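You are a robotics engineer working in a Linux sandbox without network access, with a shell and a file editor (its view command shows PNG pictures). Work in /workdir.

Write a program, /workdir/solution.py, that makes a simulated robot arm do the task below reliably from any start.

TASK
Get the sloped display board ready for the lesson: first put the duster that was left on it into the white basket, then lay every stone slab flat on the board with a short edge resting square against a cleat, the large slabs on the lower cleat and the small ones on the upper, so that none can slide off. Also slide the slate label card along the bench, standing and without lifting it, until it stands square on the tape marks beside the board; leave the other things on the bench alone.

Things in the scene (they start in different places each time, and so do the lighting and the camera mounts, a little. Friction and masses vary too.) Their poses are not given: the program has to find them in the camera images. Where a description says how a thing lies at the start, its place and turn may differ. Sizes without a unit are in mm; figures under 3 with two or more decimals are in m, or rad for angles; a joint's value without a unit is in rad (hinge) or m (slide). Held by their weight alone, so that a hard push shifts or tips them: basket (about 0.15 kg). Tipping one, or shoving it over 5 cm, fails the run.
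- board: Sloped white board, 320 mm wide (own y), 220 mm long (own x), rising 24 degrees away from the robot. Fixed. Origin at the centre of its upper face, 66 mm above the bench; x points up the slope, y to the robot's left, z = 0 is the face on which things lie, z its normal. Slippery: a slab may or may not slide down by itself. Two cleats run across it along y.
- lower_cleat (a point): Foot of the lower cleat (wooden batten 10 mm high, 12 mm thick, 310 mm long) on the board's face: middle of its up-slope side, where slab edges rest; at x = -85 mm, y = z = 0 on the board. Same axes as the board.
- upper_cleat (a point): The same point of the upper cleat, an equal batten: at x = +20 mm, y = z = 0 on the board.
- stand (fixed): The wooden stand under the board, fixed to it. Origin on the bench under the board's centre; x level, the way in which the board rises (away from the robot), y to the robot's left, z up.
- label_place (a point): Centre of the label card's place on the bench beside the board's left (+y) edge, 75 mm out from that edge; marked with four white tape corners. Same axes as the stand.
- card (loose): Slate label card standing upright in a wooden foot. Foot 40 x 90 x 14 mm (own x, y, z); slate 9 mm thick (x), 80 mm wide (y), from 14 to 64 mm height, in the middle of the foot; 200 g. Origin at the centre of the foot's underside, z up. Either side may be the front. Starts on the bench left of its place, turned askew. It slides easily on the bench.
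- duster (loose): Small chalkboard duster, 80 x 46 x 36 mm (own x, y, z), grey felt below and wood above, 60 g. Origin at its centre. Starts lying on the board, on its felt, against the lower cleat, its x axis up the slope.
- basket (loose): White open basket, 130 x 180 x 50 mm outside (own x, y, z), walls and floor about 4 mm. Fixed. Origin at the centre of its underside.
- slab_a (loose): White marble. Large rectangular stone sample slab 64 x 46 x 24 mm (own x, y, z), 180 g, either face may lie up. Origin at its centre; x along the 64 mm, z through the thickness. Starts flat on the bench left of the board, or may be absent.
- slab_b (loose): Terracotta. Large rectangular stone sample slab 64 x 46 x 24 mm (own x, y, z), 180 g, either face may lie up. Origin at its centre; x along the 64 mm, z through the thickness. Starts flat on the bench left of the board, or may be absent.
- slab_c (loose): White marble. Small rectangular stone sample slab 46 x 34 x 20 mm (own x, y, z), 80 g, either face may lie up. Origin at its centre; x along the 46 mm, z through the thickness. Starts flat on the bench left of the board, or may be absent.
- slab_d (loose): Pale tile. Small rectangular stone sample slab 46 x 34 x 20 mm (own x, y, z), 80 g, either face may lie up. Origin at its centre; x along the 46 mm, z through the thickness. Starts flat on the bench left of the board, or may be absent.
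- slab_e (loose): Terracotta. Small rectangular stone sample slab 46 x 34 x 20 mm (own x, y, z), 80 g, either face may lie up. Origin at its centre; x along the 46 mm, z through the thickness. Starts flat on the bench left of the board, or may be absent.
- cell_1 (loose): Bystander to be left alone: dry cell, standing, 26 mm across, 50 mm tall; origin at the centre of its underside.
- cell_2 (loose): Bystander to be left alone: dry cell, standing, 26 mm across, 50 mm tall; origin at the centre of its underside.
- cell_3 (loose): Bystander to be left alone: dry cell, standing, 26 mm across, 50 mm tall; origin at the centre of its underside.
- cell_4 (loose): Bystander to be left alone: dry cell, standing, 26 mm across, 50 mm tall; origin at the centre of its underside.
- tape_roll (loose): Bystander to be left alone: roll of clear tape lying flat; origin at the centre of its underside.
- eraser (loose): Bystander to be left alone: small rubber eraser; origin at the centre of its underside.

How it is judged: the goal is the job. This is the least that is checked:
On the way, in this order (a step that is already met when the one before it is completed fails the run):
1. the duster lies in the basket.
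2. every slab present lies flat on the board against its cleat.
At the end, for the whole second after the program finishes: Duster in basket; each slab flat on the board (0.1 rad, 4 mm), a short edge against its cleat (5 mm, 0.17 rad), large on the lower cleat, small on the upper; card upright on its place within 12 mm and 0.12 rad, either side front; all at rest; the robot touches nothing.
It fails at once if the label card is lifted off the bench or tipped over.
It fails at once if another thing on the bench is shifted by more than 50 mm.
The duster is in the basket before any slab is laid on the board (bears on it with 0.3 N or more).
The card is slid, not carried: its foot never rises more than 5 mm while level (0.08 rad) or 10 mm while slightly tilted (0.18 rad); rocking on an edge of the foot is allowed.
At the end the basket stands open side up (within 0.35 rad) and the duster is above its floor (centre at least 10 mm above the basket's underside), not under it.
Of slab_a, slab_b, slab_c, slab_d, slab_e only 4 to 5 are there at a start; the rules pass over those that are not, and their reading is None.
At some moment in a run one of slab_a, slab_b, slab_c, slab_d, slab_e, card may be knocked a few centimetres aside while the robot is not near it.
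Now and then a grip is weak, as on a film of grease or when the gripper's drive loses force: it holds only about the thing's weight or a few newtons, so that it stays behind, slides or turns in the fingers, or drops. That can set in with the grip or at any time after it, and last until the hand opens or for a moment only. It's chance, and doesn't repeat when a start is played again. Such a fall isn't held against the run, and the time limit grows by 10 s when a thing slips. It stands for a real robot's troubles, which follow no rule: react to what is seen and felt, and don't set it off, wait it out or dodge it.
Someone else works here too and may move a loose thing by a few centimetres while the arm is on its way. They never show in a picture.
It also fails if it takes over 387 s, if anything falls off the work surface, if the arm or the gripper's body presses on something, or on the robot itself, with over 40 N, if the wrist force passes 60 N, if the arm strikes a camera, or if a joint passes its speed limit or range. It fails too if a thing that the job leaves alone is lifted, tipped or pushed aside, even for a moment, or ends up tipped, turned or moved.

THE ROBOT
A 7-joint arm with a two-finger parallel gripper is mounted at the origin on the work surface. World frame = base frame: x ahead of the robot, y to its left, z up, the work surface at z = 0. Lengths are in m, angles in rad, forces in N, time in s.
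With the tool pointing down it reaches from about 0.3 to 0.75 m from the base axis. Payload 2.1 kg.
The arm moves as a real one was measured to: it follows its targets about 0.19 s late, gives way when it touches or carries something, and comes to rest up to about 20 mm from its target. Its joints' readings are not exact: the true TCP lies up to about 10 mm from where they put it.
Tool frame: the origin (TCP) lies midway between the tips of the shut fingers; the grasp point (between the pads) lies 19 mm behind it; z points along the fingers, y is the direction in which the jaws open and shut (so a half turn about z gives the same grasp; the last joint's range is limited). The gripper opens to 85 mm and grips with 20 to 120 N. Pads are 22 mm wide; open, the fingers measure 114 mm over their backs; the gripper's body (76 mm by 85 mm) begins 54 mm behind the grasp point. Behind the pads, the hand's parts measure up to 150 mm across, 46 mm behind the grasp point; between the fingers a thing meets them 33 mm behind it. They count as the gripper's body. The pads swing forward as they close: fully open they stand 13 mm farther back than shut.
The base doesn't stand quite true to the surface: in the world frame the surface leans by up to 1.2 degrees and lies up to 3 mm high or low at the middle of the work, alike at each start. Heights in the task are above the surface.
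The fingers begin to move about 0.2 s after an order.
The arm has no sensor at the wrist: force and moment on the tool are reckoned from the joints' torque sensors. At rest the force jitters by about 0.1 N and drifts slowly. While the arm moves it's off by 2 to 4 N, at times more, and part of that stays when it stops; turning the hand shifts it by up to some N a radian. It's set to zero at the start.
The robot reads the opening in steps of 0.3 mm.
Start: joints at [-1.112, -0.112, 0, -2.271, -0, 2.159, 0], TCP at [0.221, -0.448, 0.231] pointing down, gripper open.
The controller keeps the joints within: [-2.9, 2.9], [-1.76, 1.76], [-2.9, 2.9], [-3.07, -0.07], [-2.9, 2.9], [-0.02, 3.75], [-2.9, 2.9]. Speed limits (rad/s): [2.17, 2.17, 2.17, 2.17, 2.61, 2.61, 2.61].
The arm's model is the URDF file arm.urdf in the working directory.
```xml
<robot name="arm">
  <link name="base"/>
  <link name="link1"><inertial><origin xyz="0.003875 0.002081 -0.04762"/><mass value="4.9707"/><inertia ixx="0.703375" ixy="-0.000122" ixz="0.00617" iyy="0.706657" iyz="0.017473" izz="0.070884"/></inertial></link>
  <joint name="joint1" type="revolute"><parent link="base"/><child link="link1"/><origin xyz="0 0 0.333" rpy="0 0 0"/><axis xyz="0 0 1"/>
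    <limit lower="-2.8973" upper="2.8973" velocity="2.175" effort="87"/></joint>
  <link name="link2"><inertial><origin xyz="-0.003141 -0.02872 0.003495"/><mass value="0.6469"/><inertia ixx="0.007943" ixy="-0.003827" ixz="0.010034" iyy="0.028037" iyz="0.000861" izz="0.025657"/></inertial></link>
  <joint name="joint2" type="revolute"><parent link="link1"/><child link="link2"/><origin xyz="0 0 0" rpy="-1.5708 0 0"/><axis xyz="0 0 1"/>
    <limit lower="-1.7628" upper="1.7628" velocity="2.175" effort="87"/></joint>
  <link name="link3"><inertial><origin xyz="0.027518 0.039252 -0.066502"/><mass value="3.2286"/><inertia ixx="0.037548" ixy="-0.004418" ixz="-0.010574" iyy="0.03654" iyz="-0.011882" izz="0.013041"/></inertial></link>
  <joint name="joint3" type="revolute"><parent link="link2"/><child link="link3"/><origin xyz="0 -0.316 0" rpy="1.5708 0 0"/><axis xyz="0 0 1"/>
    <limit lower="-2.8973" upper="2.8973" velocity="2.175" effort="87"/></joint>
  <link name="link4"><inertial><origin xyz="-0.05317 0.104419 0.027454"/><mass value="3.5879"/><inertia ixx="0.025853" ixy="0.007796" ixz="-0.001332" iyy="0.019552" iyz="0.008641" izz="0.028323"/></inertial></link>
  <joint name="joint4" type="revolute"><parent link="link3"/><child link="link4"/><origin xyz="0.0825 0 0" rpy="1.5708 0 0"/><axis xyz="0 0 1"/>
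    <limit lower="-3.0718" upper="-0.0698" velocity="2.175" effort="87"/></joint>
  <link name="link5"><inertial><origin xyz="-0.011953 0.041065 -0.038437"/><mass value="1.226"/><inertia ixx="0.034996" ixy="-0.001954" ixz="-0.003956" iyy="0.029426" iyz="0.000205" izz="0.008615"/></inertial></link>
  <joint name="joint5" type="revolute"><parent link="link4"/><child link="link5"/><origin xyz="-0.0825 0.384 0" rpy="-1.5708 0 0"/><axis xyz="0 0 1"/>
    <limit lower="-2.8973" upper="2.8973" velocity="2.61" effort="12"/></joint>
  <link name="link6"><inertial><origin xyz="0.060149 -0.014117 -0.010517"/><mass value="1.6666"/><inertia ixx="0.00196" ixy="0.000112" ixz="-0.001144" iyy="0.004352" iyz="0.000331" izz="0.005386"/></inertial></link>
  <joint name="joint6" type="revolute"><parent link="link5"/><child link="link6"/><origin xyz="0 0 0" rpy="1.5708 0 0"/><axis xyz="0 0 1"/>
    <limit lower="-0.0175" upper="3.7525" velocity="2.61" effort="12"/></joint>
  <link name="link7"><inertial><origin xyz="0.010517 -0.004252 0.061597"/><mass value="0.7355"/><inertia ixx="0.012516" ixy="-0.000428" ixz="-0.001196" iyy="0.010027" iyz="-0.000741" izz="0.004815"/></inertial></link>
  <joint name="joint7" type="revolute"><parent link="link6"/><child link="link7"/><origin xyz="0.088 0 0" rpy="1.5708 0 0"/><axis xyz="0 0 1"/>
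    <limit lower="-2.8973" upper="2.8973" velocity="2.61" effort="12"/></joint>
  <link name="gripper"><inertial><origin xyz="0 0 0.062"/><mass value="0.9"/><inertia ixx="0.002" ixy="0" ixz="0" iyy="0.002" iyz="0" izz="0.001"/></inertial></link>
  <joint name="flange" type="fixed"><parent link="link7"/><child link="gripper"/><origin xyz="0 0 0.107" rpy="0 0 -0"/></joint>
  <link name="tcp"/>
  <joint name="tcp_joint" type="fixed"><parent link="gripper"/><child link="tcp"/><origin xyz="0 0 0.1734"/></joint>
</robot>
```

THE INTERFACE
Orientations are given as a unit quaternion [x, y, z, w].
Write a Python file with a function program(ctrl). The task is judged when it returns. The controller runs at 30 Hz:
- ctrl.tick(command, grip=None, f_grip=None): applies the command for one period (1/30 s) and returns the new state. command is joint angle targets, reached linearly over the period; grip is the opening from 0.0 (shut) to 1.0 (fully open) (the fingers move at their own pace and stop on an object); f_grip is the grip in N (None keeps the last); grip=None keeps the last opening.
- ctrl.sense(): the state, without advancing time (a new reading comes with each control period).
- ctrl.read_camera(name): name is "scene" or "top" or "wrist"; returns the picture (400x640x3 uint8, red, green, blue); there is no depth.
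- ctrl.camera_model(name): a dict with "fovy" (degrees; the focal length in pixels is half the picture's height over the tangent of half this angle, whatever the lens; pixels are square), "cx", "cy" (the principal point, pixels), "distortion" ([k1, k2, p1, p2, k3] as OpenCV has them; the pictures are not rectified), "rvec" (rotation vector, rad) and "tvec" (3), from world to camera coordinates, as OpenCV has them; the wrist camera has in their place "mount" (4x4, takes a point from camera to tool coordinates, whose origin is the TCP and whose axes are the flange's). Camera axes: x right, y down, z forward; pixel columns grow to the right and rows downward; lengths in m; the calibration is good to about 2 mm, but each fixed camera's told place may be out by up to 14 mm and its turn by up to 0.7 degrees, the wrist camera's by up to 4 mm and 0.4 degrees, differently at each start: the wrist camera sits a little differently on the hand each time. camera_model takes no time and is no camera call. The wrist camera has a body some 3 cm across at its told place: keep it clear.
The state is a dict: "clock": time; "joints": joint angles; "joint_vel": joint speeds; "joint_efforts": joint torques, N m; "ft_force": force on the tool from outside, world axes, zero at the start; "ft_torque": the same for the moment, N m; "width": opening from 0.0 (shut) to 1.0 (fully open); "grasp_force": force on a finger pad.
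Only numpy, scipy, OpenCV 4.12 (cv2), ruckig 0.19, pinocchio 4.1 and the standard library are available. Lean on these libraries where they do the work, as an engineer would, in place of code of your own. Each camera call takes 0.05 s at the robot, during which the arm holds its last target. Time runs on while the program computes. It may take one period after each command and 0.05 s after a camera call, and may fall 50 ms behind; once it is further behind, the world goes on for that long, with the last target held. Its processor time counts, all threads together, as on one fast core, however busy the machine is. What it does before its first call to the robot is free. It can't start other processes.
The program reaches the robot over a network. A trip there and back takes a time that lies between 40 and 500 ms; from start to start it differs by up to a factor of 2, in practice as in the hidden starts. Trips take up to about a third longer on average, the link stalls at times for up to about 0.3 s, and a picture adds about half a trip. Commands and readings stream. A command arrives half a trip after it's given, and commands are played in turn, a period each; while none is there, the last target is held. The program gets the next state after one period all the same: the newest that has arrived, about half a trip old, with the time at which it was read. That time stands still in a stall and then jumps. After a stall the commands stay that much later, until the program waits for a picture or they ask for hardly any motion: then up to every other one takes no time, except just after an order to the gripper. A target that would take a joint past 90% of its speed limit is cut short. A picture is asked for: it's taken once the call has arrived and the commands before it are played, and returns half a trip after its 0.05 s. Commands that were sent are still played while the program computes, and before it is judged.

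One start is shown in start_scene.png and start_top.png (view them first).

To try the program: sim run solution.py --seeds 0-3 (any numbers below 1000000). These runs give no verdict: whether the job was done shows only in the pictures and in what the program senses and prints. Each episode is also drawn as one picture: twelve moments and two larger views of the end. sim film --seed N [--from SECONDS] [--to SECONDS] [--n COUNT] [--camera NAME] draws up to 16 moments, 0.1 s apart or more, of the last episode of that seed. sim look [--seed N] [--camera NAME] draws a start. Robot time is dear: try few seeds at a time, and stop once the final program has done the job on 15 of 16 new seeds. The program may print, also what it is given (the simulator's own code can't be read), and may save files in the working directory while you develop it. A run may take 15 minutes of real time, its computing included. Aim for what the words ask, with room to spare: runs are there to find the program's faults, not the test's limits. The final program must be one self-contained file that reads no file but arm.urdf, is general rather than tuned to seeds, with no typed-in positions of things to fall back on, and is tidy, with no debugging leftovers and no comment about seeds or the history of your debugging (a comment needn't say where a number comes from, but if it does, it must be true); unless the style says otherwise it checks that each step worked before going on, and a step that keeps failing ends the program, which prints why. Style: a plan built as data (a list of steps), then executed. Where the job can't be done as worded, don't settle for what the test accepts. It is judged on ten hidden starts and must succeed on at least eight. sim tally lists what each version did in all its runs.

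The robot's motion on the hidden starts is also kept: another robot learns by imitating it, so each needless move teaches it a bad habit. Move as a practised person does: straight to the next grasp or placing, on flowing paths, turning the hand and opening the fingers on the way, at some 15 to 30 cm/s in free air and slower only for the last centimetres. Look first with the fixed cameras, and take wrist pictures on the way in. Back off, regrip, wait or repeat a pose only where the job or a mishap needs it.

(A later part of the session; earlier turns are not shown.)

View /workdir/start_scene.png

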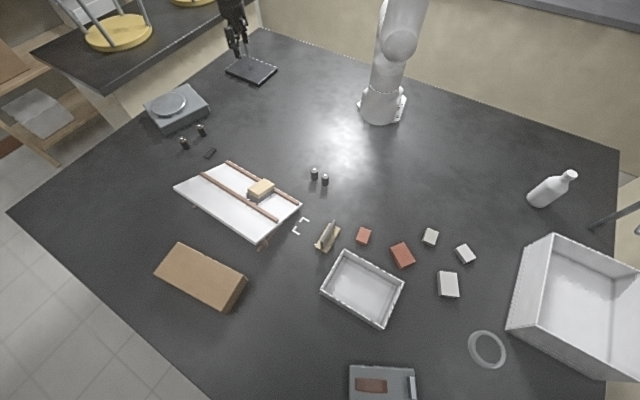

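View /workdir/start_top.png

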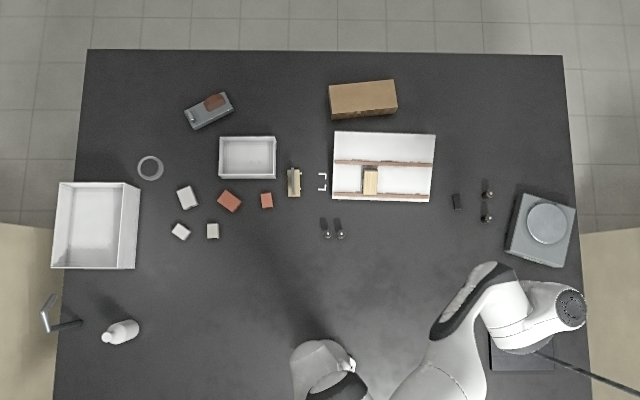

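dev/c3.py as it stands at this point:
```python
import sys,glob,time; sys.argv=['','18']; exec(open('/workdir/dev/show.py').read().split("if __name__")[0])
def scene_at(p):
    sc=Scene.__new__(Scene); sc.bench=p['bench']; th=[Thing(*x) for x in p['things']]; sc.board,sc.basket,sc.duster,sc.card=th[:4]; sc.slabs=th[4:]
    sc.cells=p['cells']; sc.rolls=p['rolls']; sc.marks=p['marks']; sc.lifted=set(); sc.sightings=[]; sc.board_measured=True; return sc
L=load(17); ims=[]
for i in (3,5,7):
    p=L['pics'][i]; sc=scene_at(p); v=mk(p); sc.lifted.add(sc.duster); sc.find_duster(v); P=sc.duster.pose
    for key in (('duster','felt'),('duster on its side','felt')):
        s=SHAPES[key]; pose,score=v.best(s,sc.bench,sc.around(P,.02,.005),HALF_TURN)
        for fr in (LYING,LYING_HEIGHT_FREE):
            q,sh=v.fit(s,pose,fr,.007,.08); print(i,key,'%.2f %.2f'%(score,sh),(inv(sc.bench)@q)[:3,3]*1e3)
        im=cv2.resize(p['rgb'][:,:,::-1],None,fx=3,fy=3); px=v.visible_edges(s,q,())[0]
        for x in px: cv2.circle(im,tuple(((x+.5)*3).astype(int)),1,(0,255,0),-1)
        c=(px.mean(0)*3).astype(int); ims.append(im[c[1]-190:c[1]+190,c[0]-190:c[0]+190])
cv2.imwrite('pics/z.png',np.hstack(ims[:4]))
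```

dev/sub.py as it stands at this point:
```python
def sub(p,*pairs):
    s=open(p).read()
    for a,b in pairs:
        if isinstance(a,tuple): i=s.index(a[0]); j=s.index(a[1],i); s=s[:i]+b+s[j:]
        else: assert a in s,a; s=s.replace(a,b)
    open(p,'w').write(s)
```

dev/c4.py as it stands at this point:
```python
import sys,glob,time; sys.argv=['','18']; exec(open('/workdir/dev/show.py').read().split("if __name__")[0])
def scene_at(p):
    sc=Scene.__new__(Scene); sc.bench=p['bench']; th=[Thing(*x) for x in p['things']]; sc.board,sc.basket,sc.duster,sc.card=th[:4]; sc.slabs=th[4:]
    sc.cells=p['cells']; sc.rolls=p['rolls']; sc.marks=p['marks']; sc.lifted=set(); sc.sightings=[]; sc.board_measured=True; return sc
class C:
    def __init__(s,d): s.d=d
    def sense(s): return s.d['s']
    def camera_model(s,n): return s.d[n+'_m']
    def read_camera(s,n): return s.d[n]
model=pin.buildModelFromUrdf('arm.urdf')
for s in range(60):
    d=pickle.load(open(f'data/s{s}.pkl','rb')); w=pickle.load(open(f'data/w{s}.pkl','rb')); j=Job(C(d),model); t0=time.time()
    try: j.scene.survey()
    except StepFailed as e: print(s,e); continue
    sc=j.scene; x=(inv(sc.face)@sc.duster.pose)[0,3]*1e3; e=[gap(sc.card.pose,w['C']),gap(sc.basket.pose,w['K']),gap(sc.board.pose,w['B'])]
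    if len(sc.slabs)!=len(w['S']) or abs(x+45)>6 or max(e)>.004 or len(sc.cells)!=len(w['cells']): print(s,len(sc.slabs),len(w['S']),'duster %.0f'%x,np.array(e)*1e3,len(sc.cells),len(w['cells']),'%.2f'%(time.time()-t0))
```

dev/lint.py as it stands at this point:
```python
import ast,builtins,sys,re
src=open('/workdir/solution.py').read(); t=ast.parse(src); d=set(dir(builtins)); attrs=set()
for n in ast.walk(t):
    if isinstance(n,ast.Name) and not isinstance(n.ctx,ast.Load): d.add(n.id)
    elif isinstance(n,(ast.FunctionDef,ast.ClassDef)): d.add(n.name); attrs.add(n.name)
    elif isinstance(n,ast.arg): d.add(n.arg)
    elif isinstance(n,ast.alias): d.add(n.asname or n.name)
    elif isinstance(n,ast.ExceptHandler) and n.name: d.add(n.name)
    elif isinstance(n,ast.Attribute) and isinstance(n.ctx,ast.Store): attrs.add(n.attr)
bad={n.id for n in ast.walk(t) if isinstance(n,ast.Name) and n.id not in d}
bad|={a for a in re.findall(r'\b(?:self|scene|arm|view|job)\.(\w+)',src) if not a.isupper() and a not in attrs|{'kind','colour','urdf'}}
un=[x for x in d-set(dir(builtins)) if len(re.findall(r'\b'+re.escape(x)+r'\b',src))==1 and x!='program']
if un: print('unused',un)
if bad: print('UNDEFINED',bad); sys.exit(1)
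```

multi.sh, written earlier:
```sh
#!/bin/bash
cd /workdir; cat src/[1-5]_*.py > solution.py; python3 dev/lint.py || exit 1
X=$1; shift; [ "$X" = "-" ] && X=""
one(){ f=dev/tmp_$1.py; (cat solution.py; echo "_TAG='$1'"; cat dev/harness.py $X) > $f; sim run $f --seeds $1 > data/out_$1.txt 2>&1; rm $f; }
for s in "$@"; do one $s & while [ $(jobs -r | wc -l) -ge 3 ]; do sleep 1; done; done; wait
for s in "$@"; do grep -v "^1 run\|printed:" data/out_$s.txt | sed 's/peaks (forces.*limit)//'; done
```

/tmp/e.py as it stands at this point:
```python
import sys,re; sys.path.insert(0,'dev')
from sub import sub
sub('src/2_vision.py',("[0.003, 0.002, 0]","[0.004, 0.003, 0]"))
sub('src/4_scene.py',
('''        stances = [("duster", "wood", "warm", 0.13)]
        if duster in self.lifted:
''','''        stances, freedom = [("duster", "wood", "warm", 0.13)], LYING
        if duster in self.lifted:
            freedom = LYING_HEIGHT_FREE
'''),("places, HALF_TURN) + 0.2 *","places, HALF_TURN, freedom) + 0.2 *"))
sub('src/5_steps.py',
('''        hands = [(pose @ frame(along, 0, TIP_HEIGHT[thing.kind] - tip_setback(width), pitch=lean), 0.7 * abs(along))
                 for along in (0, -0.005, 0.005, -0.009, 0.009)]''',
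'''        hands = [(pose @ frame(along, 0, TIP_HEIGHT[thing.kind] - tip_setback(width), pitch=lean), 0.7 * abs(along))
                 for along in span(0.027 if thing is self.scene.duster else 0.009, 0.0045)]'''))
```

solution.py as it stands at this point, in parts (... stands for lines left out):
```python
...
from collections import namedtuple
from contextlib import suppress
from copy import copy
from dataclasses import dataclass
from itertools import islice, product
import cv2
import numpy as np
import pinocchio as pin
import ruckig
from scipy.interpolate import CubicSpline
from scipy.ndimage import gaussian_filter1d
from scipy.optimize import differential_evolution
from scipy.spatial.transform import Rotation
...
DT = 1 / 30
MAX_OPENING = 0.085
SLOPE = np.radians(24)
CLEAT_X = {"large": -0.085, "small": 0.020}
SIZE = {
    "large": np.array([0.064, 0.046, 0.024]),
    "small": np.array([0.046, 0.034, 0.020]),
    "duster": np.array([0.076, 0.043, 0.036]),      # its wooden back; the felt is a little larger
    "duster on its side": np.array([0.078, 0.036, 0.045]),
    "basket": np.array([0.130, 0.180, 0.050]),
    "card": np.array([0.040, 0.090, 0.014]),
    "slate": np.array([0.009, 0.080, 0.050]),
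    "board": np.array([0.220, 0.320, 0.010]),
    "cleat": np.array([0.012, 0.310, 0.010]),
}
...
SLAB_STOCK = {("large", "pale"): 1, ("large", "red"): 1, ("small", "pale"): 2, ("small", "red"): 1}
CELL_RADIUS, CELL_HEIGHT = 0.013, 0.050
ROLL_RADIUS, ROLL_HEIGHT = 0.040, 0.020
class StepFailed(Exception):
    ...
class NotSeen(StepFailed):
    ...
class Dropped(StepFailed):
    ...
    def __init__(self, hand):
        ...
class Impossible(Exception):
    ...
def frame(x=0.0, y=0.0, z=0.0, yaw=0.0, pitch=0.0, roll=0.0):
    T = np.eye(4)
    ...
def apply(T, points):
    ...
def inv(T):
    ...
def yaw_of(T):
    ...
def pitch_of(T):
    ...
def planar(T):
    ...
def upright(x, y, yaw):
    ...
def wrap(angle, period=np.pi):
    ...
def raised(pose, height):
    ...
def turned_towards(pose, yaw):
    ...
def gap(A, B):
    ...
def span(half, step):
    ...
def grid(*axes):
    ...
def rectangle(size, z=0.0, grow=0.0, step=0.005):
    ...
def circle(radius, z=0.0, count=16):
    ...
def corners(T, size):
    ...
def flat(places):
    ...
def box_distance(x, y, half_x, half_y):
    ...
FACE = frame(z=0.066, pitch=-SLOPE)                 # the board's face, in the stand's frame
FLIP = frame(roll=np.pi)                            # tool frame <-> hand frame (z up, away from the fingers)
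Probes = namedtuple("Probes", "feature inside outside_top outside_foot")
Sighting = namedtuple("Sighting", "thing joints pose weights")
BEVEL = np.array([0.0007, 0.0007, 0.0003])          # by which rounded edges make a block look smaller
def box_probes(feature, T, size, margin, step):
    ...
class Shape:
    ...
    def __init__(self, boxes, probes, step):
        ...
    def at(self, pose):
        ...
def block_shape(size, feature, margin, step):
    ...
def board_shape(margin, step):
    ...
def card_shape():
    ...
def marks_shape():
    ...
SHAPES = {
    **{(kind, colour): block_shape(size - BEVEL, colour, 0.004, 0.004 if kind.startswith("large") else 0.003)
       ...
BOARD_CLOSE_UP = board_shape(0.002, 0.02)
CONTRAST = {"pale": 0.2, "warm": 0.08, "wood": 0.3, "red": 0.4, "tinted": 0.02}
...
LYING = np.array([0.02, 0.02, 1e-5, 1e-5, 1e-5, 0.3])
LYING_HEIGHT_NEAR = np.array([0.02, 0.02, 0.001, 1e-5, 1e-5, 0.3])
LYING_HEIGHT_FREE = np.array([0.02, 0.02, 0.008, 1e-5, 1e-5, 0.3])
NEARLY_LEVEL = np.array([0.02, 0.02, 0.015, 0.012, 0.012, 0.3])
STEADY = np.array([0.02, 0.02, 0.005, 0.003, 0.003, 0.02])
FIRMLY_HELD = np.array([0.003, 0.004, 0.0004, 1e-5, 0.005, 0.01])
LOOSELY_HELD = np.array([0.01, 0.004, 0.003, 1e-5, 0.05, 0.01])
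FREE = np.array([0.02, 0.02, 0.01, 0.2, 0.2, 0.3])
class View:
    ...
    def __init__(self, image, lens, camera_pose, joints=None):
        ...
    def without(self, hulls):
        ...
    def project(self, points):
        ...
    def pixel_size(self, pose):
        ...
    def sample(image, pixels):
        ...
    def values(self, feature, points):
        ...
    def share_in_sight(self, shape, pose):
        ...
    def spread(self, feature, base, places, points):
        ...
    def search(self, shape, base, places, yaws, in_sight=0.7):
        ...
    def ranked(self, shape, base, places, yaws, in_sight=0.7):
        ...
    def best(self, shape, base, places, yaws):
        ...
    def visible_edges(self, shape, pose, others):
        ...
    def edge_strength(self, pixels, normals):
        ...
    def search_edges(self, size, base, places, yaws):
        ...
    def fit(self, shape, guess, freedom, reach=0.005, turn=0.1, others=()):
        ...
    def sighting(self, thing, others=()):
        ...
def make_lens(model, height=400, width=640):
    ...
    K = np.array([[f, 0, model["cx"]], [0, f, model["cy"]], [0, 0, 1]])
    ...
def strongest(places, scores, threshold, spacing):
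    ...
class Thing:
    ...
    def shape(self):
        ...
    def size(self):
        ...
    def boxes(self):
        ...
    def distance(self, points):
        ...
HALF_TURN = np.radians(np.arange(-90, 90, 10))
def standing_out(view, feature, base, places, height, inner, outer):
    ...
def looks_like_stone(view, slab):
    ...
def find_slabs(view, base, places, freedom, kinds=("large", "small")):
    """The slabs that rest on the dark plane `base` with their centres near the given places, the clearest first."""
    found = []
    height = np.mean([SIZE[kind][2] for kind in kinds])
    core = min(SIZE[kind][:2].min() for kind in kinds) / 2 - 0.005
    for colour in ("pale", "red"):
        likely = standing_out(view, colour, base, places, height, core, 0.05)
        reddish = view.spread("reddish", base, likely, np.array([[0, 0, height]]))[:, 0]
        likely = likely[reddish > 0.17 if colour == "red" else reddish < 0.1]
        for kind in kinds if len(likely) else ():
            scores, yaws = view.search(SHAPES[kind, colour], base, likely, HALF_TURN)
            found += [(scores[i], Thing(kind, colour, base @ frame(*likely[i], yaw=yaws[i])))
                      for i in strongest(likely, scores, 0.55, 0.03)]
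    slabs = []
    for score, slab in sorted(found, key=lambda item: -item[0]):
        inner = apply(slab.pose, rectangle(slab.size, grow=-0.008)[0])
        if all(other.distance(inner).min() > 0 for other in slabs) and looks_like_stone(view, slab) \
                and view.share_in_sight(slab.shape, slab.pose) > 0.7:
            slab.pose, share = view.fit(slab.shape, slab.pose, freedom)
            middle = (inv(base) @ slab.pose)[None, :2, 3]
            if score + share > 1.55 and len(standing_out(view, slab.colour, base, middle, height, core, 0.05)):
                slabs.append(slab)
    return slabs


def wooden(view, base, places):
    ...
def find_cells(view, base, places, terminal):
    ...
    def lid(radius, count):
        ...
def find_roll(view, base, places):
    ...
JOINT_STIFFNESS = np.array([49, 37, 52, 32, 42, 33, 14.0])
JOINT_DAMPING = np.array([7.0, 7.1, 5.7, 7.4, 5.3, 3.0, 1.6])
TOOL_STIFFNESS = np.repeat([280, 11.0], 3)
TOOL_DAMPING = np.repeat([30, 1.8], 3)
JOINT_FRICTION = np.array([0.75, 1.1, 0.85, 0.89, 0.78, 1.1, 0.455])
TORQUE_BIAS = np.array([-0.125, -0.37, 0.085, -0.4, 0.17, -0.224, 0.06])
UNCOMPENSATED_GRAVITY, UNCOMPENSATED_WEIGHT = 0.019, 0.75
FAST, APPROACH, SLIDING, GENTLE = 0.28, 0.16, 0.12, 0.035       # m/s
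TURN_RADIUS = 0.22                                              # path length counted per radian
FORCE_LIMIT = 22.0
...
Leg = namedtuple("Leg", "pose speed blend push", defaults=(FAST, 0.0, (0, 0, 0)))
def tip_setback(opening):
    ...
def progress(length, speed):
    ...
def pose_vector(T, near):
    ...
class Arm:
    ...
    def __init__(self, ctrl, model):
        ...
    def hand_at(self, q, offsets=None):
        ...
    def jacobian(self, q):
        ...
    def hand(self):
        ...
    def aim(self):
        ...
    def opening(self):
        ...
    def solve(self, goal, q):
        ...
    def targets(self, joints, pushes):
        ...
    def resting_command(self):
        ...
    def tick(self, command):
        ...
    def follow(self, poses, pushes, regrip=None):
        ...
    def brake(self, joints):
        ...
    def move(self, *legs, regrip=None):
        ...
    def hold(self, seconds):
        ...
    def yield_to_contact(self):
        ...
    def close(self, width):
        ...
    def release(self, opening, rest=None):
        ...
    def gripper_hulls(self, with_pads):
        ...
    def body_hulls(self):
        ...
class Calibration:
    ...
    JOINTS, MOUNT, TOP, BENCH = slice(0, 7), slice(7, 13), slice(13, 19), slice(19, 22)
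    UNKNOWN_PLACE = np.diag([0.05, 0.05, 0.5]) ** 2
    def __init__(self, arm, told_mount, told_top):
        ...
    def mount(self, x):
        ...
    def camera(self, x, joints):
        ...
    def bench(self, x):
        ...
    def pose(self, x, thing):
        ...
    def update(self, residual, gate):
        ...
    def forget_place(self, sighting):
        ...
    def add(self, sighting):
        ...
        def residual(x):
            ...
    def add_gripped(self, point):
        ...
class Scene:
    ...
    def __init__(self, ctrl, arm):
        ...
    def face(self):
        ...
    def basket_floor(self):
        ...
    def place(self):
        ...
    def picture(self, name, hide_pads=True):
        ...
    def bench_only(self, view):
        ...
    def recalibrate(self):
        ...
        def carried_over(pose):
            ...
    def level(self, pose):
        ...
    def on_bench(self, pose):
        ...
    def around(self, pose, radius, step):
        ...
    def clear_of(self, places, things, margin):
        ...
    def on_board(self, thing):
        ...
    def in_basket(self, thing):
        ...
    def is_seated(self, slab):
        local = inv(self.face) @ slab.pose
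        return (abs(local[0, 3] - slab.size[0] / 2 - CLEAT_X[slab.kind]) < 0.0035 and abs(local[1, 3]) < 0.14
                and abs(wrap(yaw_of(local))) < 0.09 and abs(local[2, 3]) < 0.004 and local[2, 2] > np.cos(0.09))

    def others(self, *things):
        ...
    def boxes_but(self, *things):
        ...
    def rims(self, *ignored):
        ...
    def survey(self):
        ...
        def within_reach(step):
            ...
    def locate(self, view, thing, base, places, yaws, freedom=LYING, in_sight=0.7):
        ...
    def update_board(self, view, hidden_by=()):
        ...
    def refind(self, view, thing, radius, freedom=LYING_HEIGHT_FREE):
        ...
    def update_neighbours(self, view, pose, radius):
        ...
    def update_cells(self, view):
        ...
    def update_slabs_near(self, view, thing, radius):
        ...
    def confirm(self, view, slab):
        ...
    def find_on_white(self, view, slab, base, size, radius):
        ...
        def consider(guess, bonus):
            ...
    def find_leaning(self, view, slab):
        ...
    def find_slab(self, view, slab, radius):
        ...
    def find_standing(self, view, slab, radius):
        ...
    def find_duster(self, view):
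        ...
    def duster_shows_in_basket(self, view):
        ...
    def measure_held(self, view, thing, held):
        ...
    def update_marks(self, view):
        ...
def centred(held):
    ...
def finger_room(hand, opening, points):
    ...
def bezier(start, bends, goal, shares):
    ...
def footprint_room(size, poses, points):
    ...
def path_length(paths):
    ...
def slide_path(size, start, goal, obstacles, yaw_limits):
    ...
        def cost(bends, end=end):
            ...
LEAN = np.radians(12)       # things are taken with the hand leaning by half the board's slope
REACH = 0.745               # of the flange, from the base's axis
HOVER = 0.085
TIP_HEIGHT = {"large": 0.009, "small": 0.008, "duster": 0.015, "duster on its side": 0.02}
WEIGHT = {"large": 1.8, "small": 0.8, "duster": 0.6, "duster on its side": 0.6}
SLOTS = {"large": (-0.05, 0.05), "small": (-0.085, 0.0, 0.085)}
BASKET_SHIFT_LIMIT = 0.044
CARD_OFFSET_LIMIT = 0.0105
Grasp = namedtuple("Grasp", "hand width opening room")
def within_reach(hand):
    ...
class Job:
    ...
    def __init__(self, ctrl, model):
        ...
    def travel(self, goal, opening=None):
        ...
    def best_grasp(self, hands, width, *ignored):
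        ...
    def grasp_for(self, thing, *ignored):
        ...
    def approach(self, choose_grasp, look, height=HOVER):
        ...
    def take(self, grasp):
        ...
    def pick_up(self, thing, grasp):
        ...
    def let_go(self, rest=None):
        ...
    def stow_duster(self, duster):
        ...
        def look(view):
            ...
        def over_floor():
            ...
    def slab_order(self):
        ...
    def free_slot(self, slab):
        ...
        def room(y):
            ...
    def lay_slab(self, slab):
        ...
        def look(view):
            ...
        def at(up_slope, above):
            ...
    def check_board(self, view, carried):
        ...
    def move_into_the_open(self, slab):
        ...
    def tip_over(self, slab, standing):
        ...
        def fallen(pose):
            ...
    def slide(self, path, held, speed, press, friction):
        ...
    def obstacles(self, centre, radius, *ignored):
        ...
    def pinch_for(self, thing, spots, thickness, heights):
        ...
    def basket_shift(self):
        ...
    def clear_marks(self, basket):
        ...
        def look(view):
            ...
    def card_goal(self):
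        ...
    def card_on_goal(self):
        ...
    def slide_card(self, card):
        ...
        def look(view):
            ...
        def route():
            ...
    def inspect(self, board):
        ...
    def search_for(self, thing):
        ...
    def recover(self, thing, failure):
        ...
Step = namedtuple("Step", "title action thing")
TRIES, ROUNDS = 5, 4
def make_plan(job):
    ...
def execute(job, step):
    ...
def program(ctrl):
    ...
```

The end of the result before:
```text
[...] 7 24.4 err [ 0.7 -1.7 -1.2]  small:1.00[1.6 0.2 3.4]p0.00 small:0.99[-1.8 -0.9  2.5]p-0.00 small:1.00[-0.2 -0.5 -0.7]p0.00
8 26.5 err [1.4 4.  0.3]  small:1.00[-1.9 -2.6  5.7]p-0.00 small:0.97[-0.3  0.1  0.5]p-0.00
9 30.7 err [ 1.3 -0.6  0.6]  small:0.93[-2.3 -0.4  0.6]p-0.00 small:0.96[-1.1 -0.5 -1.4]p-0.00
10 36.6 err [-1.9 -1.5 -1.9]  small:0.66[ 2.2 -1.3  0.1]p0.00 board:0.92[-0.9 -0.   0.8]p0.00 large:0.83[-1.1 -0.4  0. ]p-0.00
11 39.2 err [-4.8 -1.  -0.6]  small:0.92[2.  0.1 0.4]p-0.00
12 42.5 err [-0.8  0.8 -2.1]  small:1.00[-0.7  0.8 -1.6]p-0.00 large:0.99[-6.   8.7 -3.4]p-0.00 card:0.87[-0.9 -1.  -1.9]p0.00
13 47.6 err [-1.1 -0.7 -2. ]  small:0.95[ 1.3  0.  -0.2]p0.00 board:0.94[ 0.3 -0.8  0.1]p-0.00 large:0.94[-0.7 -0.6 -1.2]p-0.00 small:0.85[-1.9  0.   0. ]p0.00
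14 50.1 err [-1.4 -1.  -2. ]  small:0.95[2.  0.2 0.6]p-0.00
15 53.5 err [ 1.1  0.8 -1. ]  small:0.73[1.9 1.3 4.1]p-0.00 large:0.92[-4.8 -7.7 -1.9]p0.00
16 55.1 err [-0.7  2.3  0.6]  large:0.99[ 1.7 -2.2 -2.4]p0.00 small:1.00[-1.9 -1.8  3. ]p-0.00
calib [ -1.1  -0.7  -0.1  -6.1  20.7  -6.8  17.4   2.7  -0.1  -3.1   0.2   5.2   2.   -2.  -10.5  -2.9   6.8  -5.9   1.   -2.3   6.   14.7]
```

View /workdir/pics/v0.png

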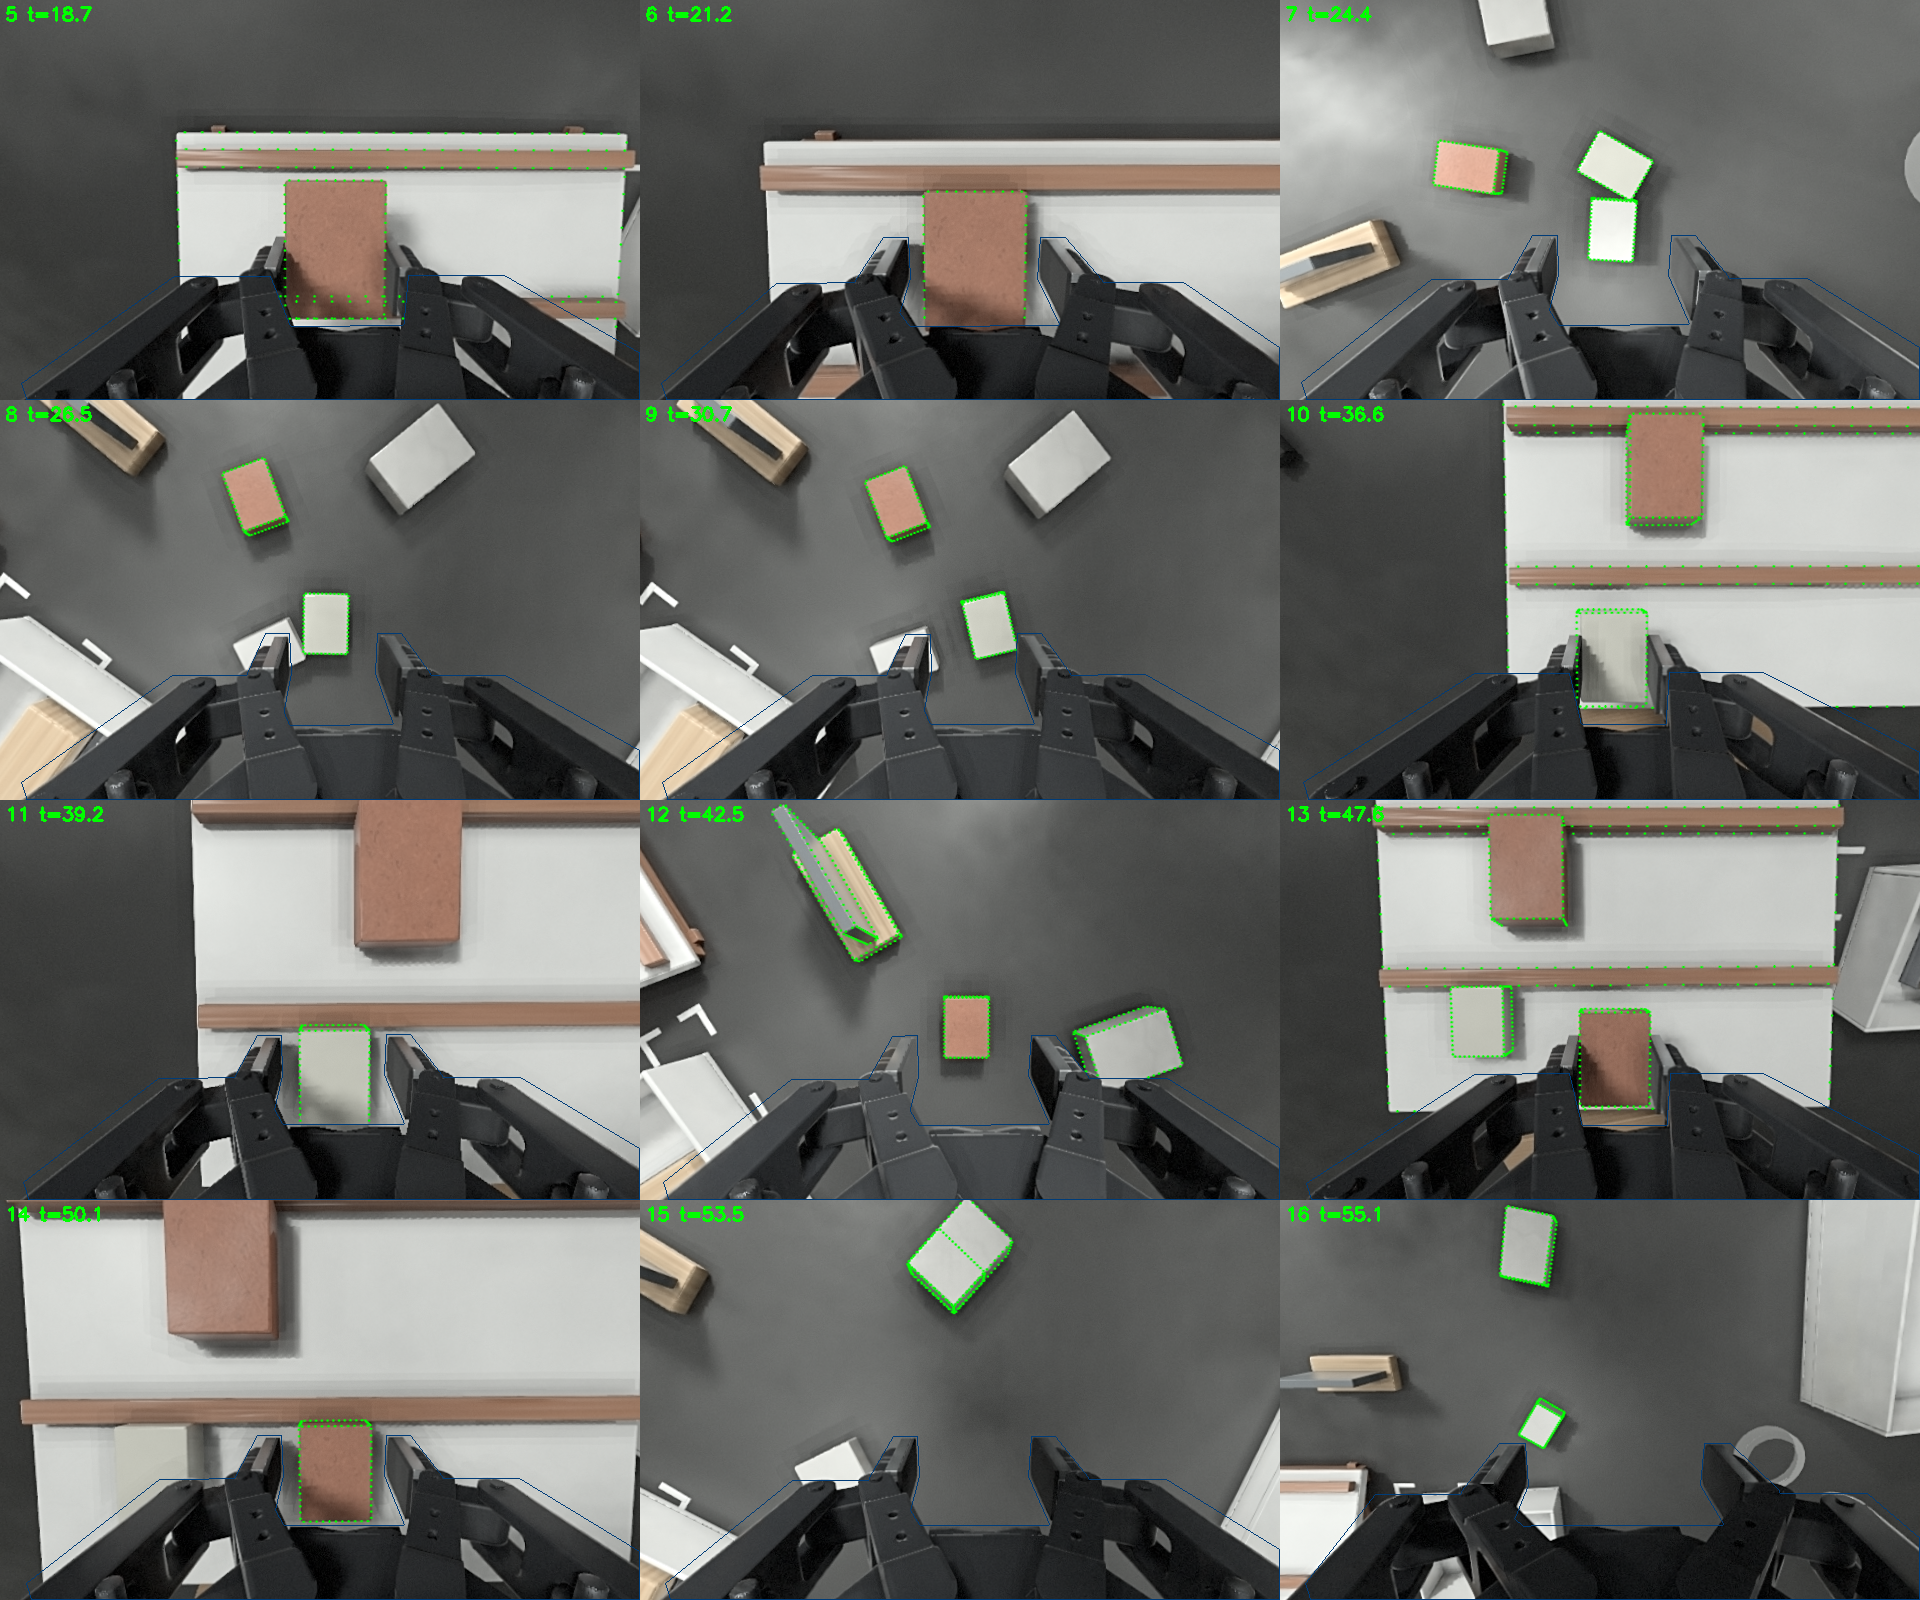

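```bash
cd /workdir; cat dev/c1.py - > dev/c3.py <<'E'
L=load(40)
for i in range(6,12):
    p=L['pics'][i]; print(i,'aim',planar(p['aim'])*[1e3,1e3,57],[planar(t[2])*[1e3,1e3,57] for t in p['things'] if t[:2]==('small','pale')], [planar(f[3])*[1e3,1e3,57] for f in L['fits'] if f[0]==i and f[1]==('small','pale')])
print(L['ev'][:12])
E
python3 dev/c3.py
```

```text
6 aim [ 586.1 -142.6   -7.5] [array([530. , 302.9, -28.4]), array([464.6, 378.2,  24.3])] []
7 aim [529.4 304.  -28.3] [array([529.4, 304.1, -28.4]), array([464. , 379.3,  24.3])] [array([490.5, 329.3,  32. ]), array([531.4, 304.6, -32.1])]
8 aim [490.5 329.2  32.1] [array([490.5, 329.3,  32. ]), array([464. , 379.3,  24.3])] [array([490.1, 330. ,  31.8])]
9 aim [487.8 330.5  32. ] [array([487.8, 330.6,  31.8]), array([461.6, 379.8,  24.3])] [array([478.6, 344.7,  44.9])]
10 aim [ 653.4 -186.1   -7.6] [array([478.5, 344.7,  44.9]), array([461.5, 379.8,  24.3])] [array([ 656.4, -189.5,   -7.8])]
11 aim [ 659.1 -186.    -7.6] [array([478.5, 344.7,  44.9]), array([461.5, 379.8,  24.3])] [array([ 667.1, -188.6,   -7.8])]
['close 43: hand-aim [-0.9  0.5 -0.4] w 43.0', 'close 46: hand-aim [ 1.9 -1.2 -0.6] w 44.6', '28.7 Trying to lay a small pale slab: the fingers closed to 0 mm, not 34 mm.', 'close 34: hand-aim [-0.3  1.3  1.1] w 32.2', 'close 34: hand-aim [-0.1  2.2 -0.6] w 32.5', '53.0 Trying to lay a small pale slab: the slab is not in sight.', 'close 34: hand-aim [ 1.8 -1.8 -0. ] w 32.2', 'close 46: hand-aim [ 1.1 -0.2 -0.4] w 44.6', 'close 4: hand-aim [ 0.9  2.7 -1.4] w 2.5', '82.4 The basket stood on the tape marks; slid it 40 mm aside.', 'close 9: hand-aim [ 0.2  2.9 -1.8] w 8.3', '92.8   slabs (-0.3 49 0.00) (-0.9 -53 -0.00) (0.2 -87 -0.01) (-0.4 83 0.00) (0.1 -1 0.00)']
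```

```bash
cd /workdir; cat > /tmp/e.py <<'E'
import sys,re; sys.path.insert(0,'dev')
from sub import sub
sub('src/2_vision.py',
('''            middle = (inv(base) @ slab.pose)[None, :2, 3]
            if score + share > 1.55 and len(standing_out(view, slab.colour, base, middle, height, core, 0.05)):
''','''            inside, ground = (np.sort(view.values(slab.colour, apply(slab.pose, circle(radius, height))))[2]
                              for radius in (core / 2, 0.05))
            if score + share > 1.55 and inside > ground + CONTRAST[slab.colour]:
'''))
E
python3 /tmp/e.py; cat src/[1-5]_*.py > solution.py; python3 dev/c4.py | awk '$2!=$3'
cat dev/c1.py - > dev/c3.py <<'E'
import os
lo=[]
for f in glob.glob('data/run_*.pkl'):
    t=f[9:-4]
    if time.time()-os.path.getmtime(f)>6*3600: continue
    L=load(t)
    for idx,key,g,pose,sh,oth in L['fits']:
        if key[0] in('small','large') and sh>.85 and abs(pose[2,3])<.012 and abs(pitch_of(pose))<.05:
            v=mk(L['pics'][idx]); a,b=(np.sort(v.values(key[1],apply(pose,circle(r,.022))))[2] for r in (.006,.05)); lo.append((round(float((a-b)/CONTRAST[key[1]]),2),t,idx,key))
print(len(lo),sorted(lo)[:12])
E
python3 dev/c3.py
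```

```text
335 [(0.6, '40', 0, ('small', 'pale')), (2.21, '1', 17, ('small', 'pale')), (2.28, '1', 11, ('small', 'pale')), (2.37, '1', 11, ('small', 'red')), (2.37, '49', 7, ('small', 'red')), (2.42, '14', 16, ('large', 'red')), (2.57, '40', 7, ('small', 'red')), (2.65, '23', 14, ('small', 'red')), (2.69, '13', 7, ('small', 'red')), (2.71, '58', 7, ('large', 'red')), (2.72, '33', 13, ('small', 'pale')), (2.73, '23', 10, ('large', 'red'))]
```

```bash
cd /workdir; cat src/[1-5]_*.py > solution.py; python3 dev/lint.py; awk 'length>120{print FNR": "length}' solution.py; grep -n -i "dbg\|debug\|seed" solution.py; sim run solution.py --seeds 100-103 2>&1
```

```text
1248:                                           popsize=6, maxiter=30, tol=0.02, polish=False, seed=0,
seed 100: ran (79.8 s, 1.17 s of it while the program computed)
  peaks (forces smoothed over 0.04 s; joint_speed as a share of its limit): {'wrist_N': 12.05, 'joint_speed': 0.54}; upsets: ['card knocked at 7.6 s']
  printed:
    The basket stood on the tape marks; slid it 17 mm aside.
    The board is ready.
seed 101: ran (72.78 s, 0.97 s of it while the program computed)
  peaks (forces smoothed over 0.04 s; joint_speed as a share of its limit): {'wrist_N': 14.42, 'joint_speed': 0.55}; upsets: ['slab_c knocked at 28.5 s']
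  printed:
    The card is 7 mm off its marks, to keep clear of a thing that stands there.
    The board is ready.
seed 102: ran (87.6 s, 1.46 s of it while the program computed)
  peaks (forces smoothed over 0.04 s; joint_speed as a share of its limit): {'wrist_N': 19.93, 'joint_speed': 0.55}; upsets: ['basket was moved 26 mm at 8.2 s', 'slab_d knocked at 10.1 s']
  printed:
    Trying to lay a small pale slab: the slab does not show against its cleat.
    The board is ready.
seed 103: ran (92.17 s, 1.05 s of it while the program computed)
  peaks (forces smoothed over 0.04 s; joint_speed as a share of its limit): {'wrist_N': 18.86, 'joint_speed': 0.56}; upsets: ['basket was moved 18 mm at 7.6 s', 'slab_d knocked at 22.7 s']
  printed:
    Trying to lay a large red slab: it slipped out of the fingers.
    Trying to lay a small red slab: the slab does not show against its cleat.
    The card is 4 mm off its marks, to keep clear of a thing that stands there.
    The board is ready.
seed 100 drawn, picture: /workdir/pics/film_107_100.png
seed 101 drawn, picture: /workdir/pics/film_107_101.png
seed 102 drawn, picture: /workdir/pics/film_107_102.png
seed 103 drawn, picture: /workdir/pics/film_107_103.png
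4 run
```

View /workdir/pics/film_107_102.png

View /workdir/pics/film_107_103.png

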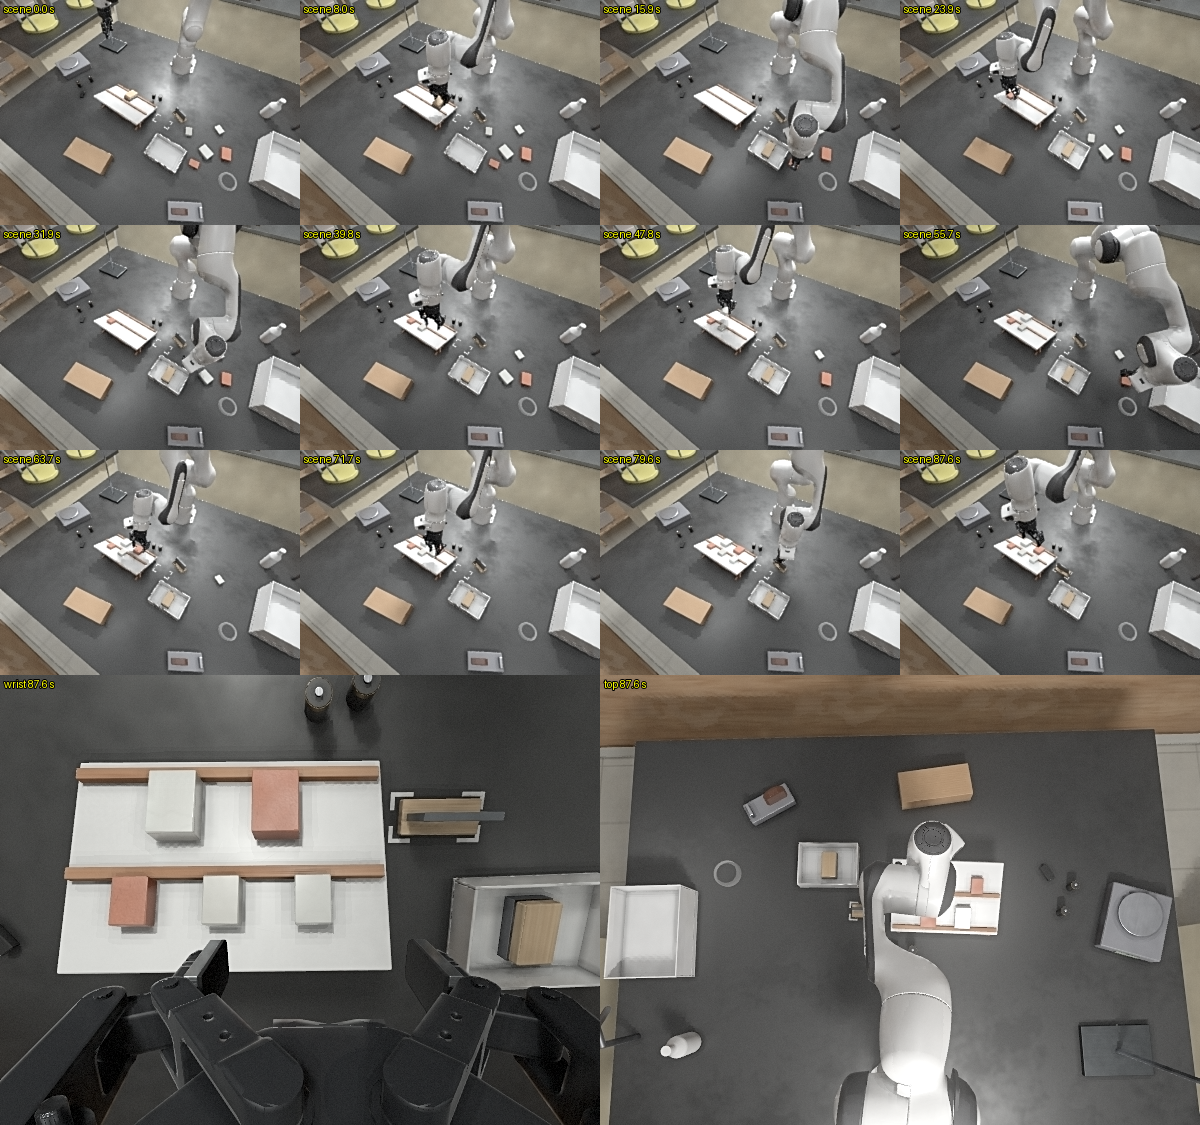

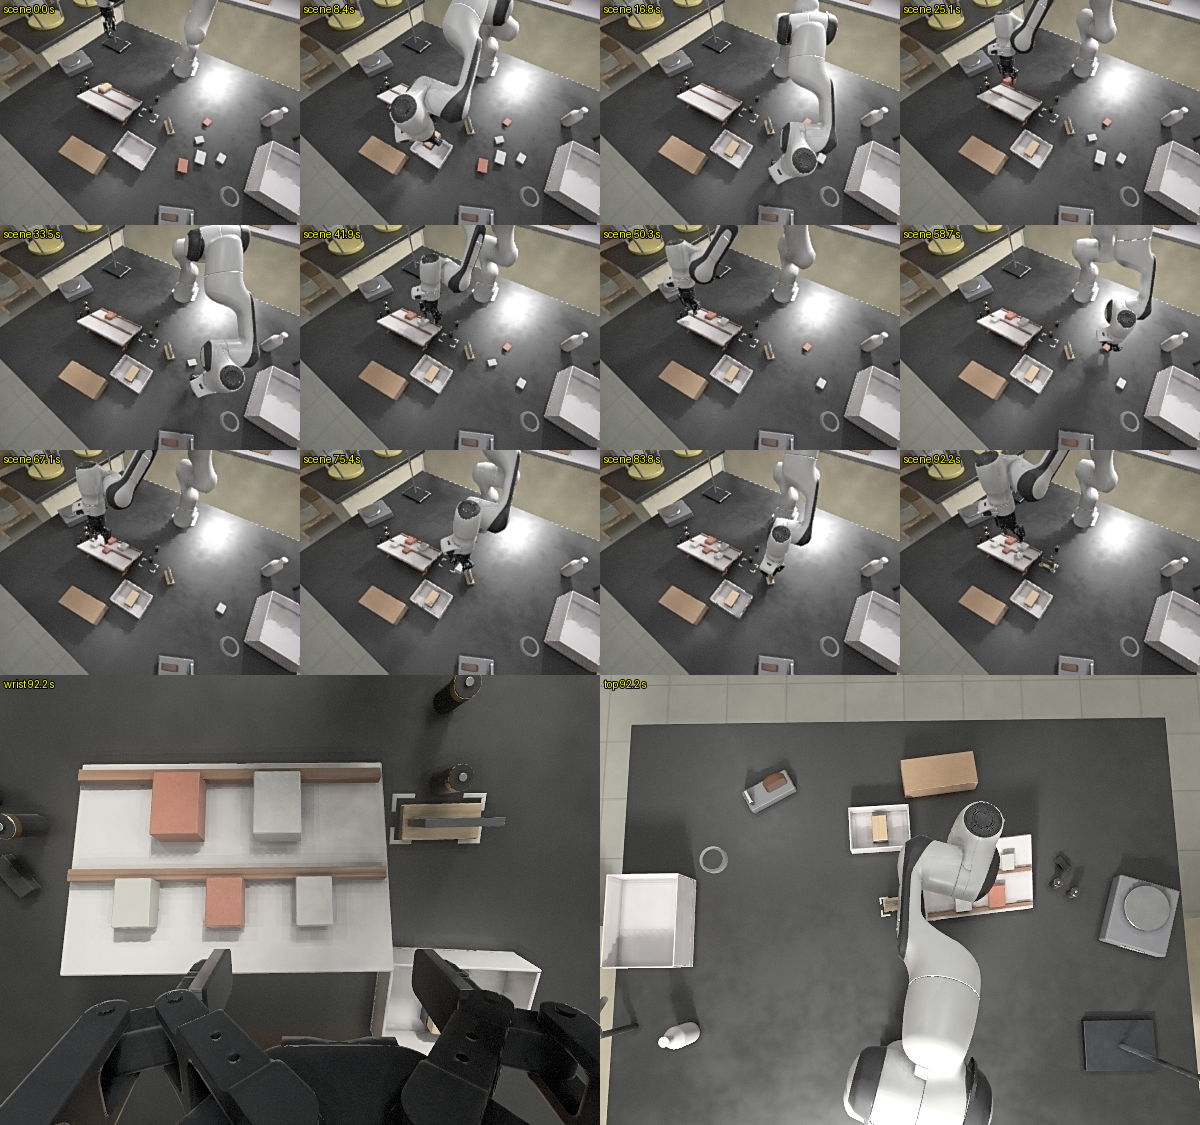

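```bash
cd /workdir; cat > dev/seat.py <<'E'
_cf=Scene.confirm
def _cf2(self,v,s):
    a=(inv(self.face)@s.pose); r=_cf(self,v,s); b=inv(self.face)@s.pose
    if not(r and self.is_seated(s)): print('  confirm',v.idx,s.kind,s.colour,r,np.round(a[:3,3]*1e3,1),np.round(b[:3,3]*1e3,1),round(yaw_of(b),3))
    return r
Scene.confirm=_cf2
E
dev/multi.sh dev/seat.py 102 103; python3 - <<'E'
import cv2,numpy as np
cv2.imwrite('/workdir/pics/e.png',np.vstack([cv2.imread(f'/workdir/pics/film_107_{s}.png')[675:] for s in (100,101)]))
E
```

View /workdir/pics/e.png

```text
seed 102: ran (89.08 s, 1.1 s of it while the program computed)
  : {'wrist_N': 19.72, 'joint_speed': 0.55}; upsets: ['basket was moved 26 mm at 8.2 s', 'slab_d knocked at 10.1 s']
    48.5   confirm 13 large pale True [-58.3 -51.8   1.3] [-56.7 -52.4  -0.8] -0.002
    48.5 Trying to lay a large pale slab: the slab does not show against its cleat.
    84.9   slabs (-0.4 -52 -0.01) (-0.7 49 0.01) (0.1 84 -0.01) (0.0 -1 0.01) (-0.1 -86 0.00)
    84.9   card [-0.9  0.4 -1.9] 0.0019156871913657003
    84.9 The board is ready.
seed 102 drawn, picture: /workdir/pics/film_109_102.png
seed 103: ran (86.68 s, 1.18 s of it while the program computed)
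  : {'wrist_N': 16.48, 'joint_speed': 0.56}; upsets: ['basket was moved 18 mm at 7.6 s', 'slab_d knocked at 21.9 s']
    80.5 The card is 6 mm off its marks, to keep clear of a thing that stands there.
    82.7   slabs (-0.2 49 0.00) (-0.5 -49 0.00) (-0.6 83 0.00) (-0.1 -86 -0.02) (-0.4 -2 -0.01)
    82.7   card [ 4.7 -1.5 -0.8] 0.015655693841603924
    82.7 The board is ready.
seed 103 drawn, picture: /workdir/pics/film_108_103.png
```

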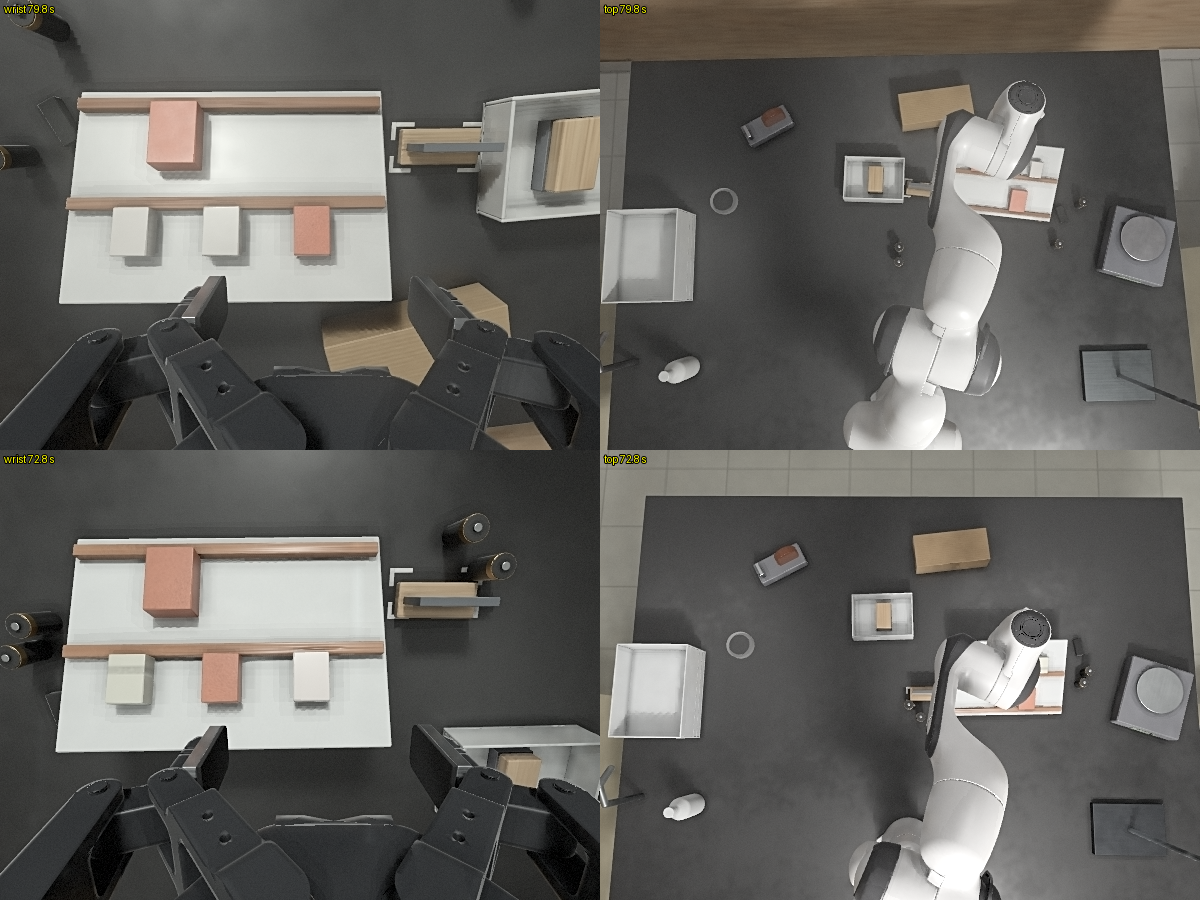

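```bash
cd /workdir; cat > /tmp/e.py <<'E'
import sys,re; sys.path.insert(0,'dev')
from sub import sub
sub('src/4_scene.py',
('''        return (abs(local[0, 3] - slab.size[0] / 2 - CLEAT_X[slab.kind]) < 0.0035 and abs(local[1, 3]) < 0.14
''','''        clearance = local[0, 3] - slab.size[0] / 2 - CLEAT_X[slab.kind]     # below zero by measuring error only
        return (-0.007 < clearance < 0.0035 and abs(local[1, 3]) < 0.14
'''))
sub('src/5_steps.py',("polish=False, seed=0,","polish=False, rng=0,"))
E
python3 /tmp/e.py; cat src/[1-5]_*.py > solution.py; python3 dev/lint.py; python3 - <<'E'
import scipy; print(scipy.__version__)
from solution import *
print(slide_path(SIZE['card'],np.array([.5,.3,.4]),np.array([.5,0,0.]),circle(.013)+[.5,.15,0],(-3,3))[[0,50,99]])
E
```

```text
1.16.1
[[5.00000000e-01 3.00000000e-01 4.00000000e-01]
 [5.54425056e-01 1.29217899e-01 2.14650688e-01]
 [5.00000000e-01 0.00000000e+00 1.11022302e-16]]
```

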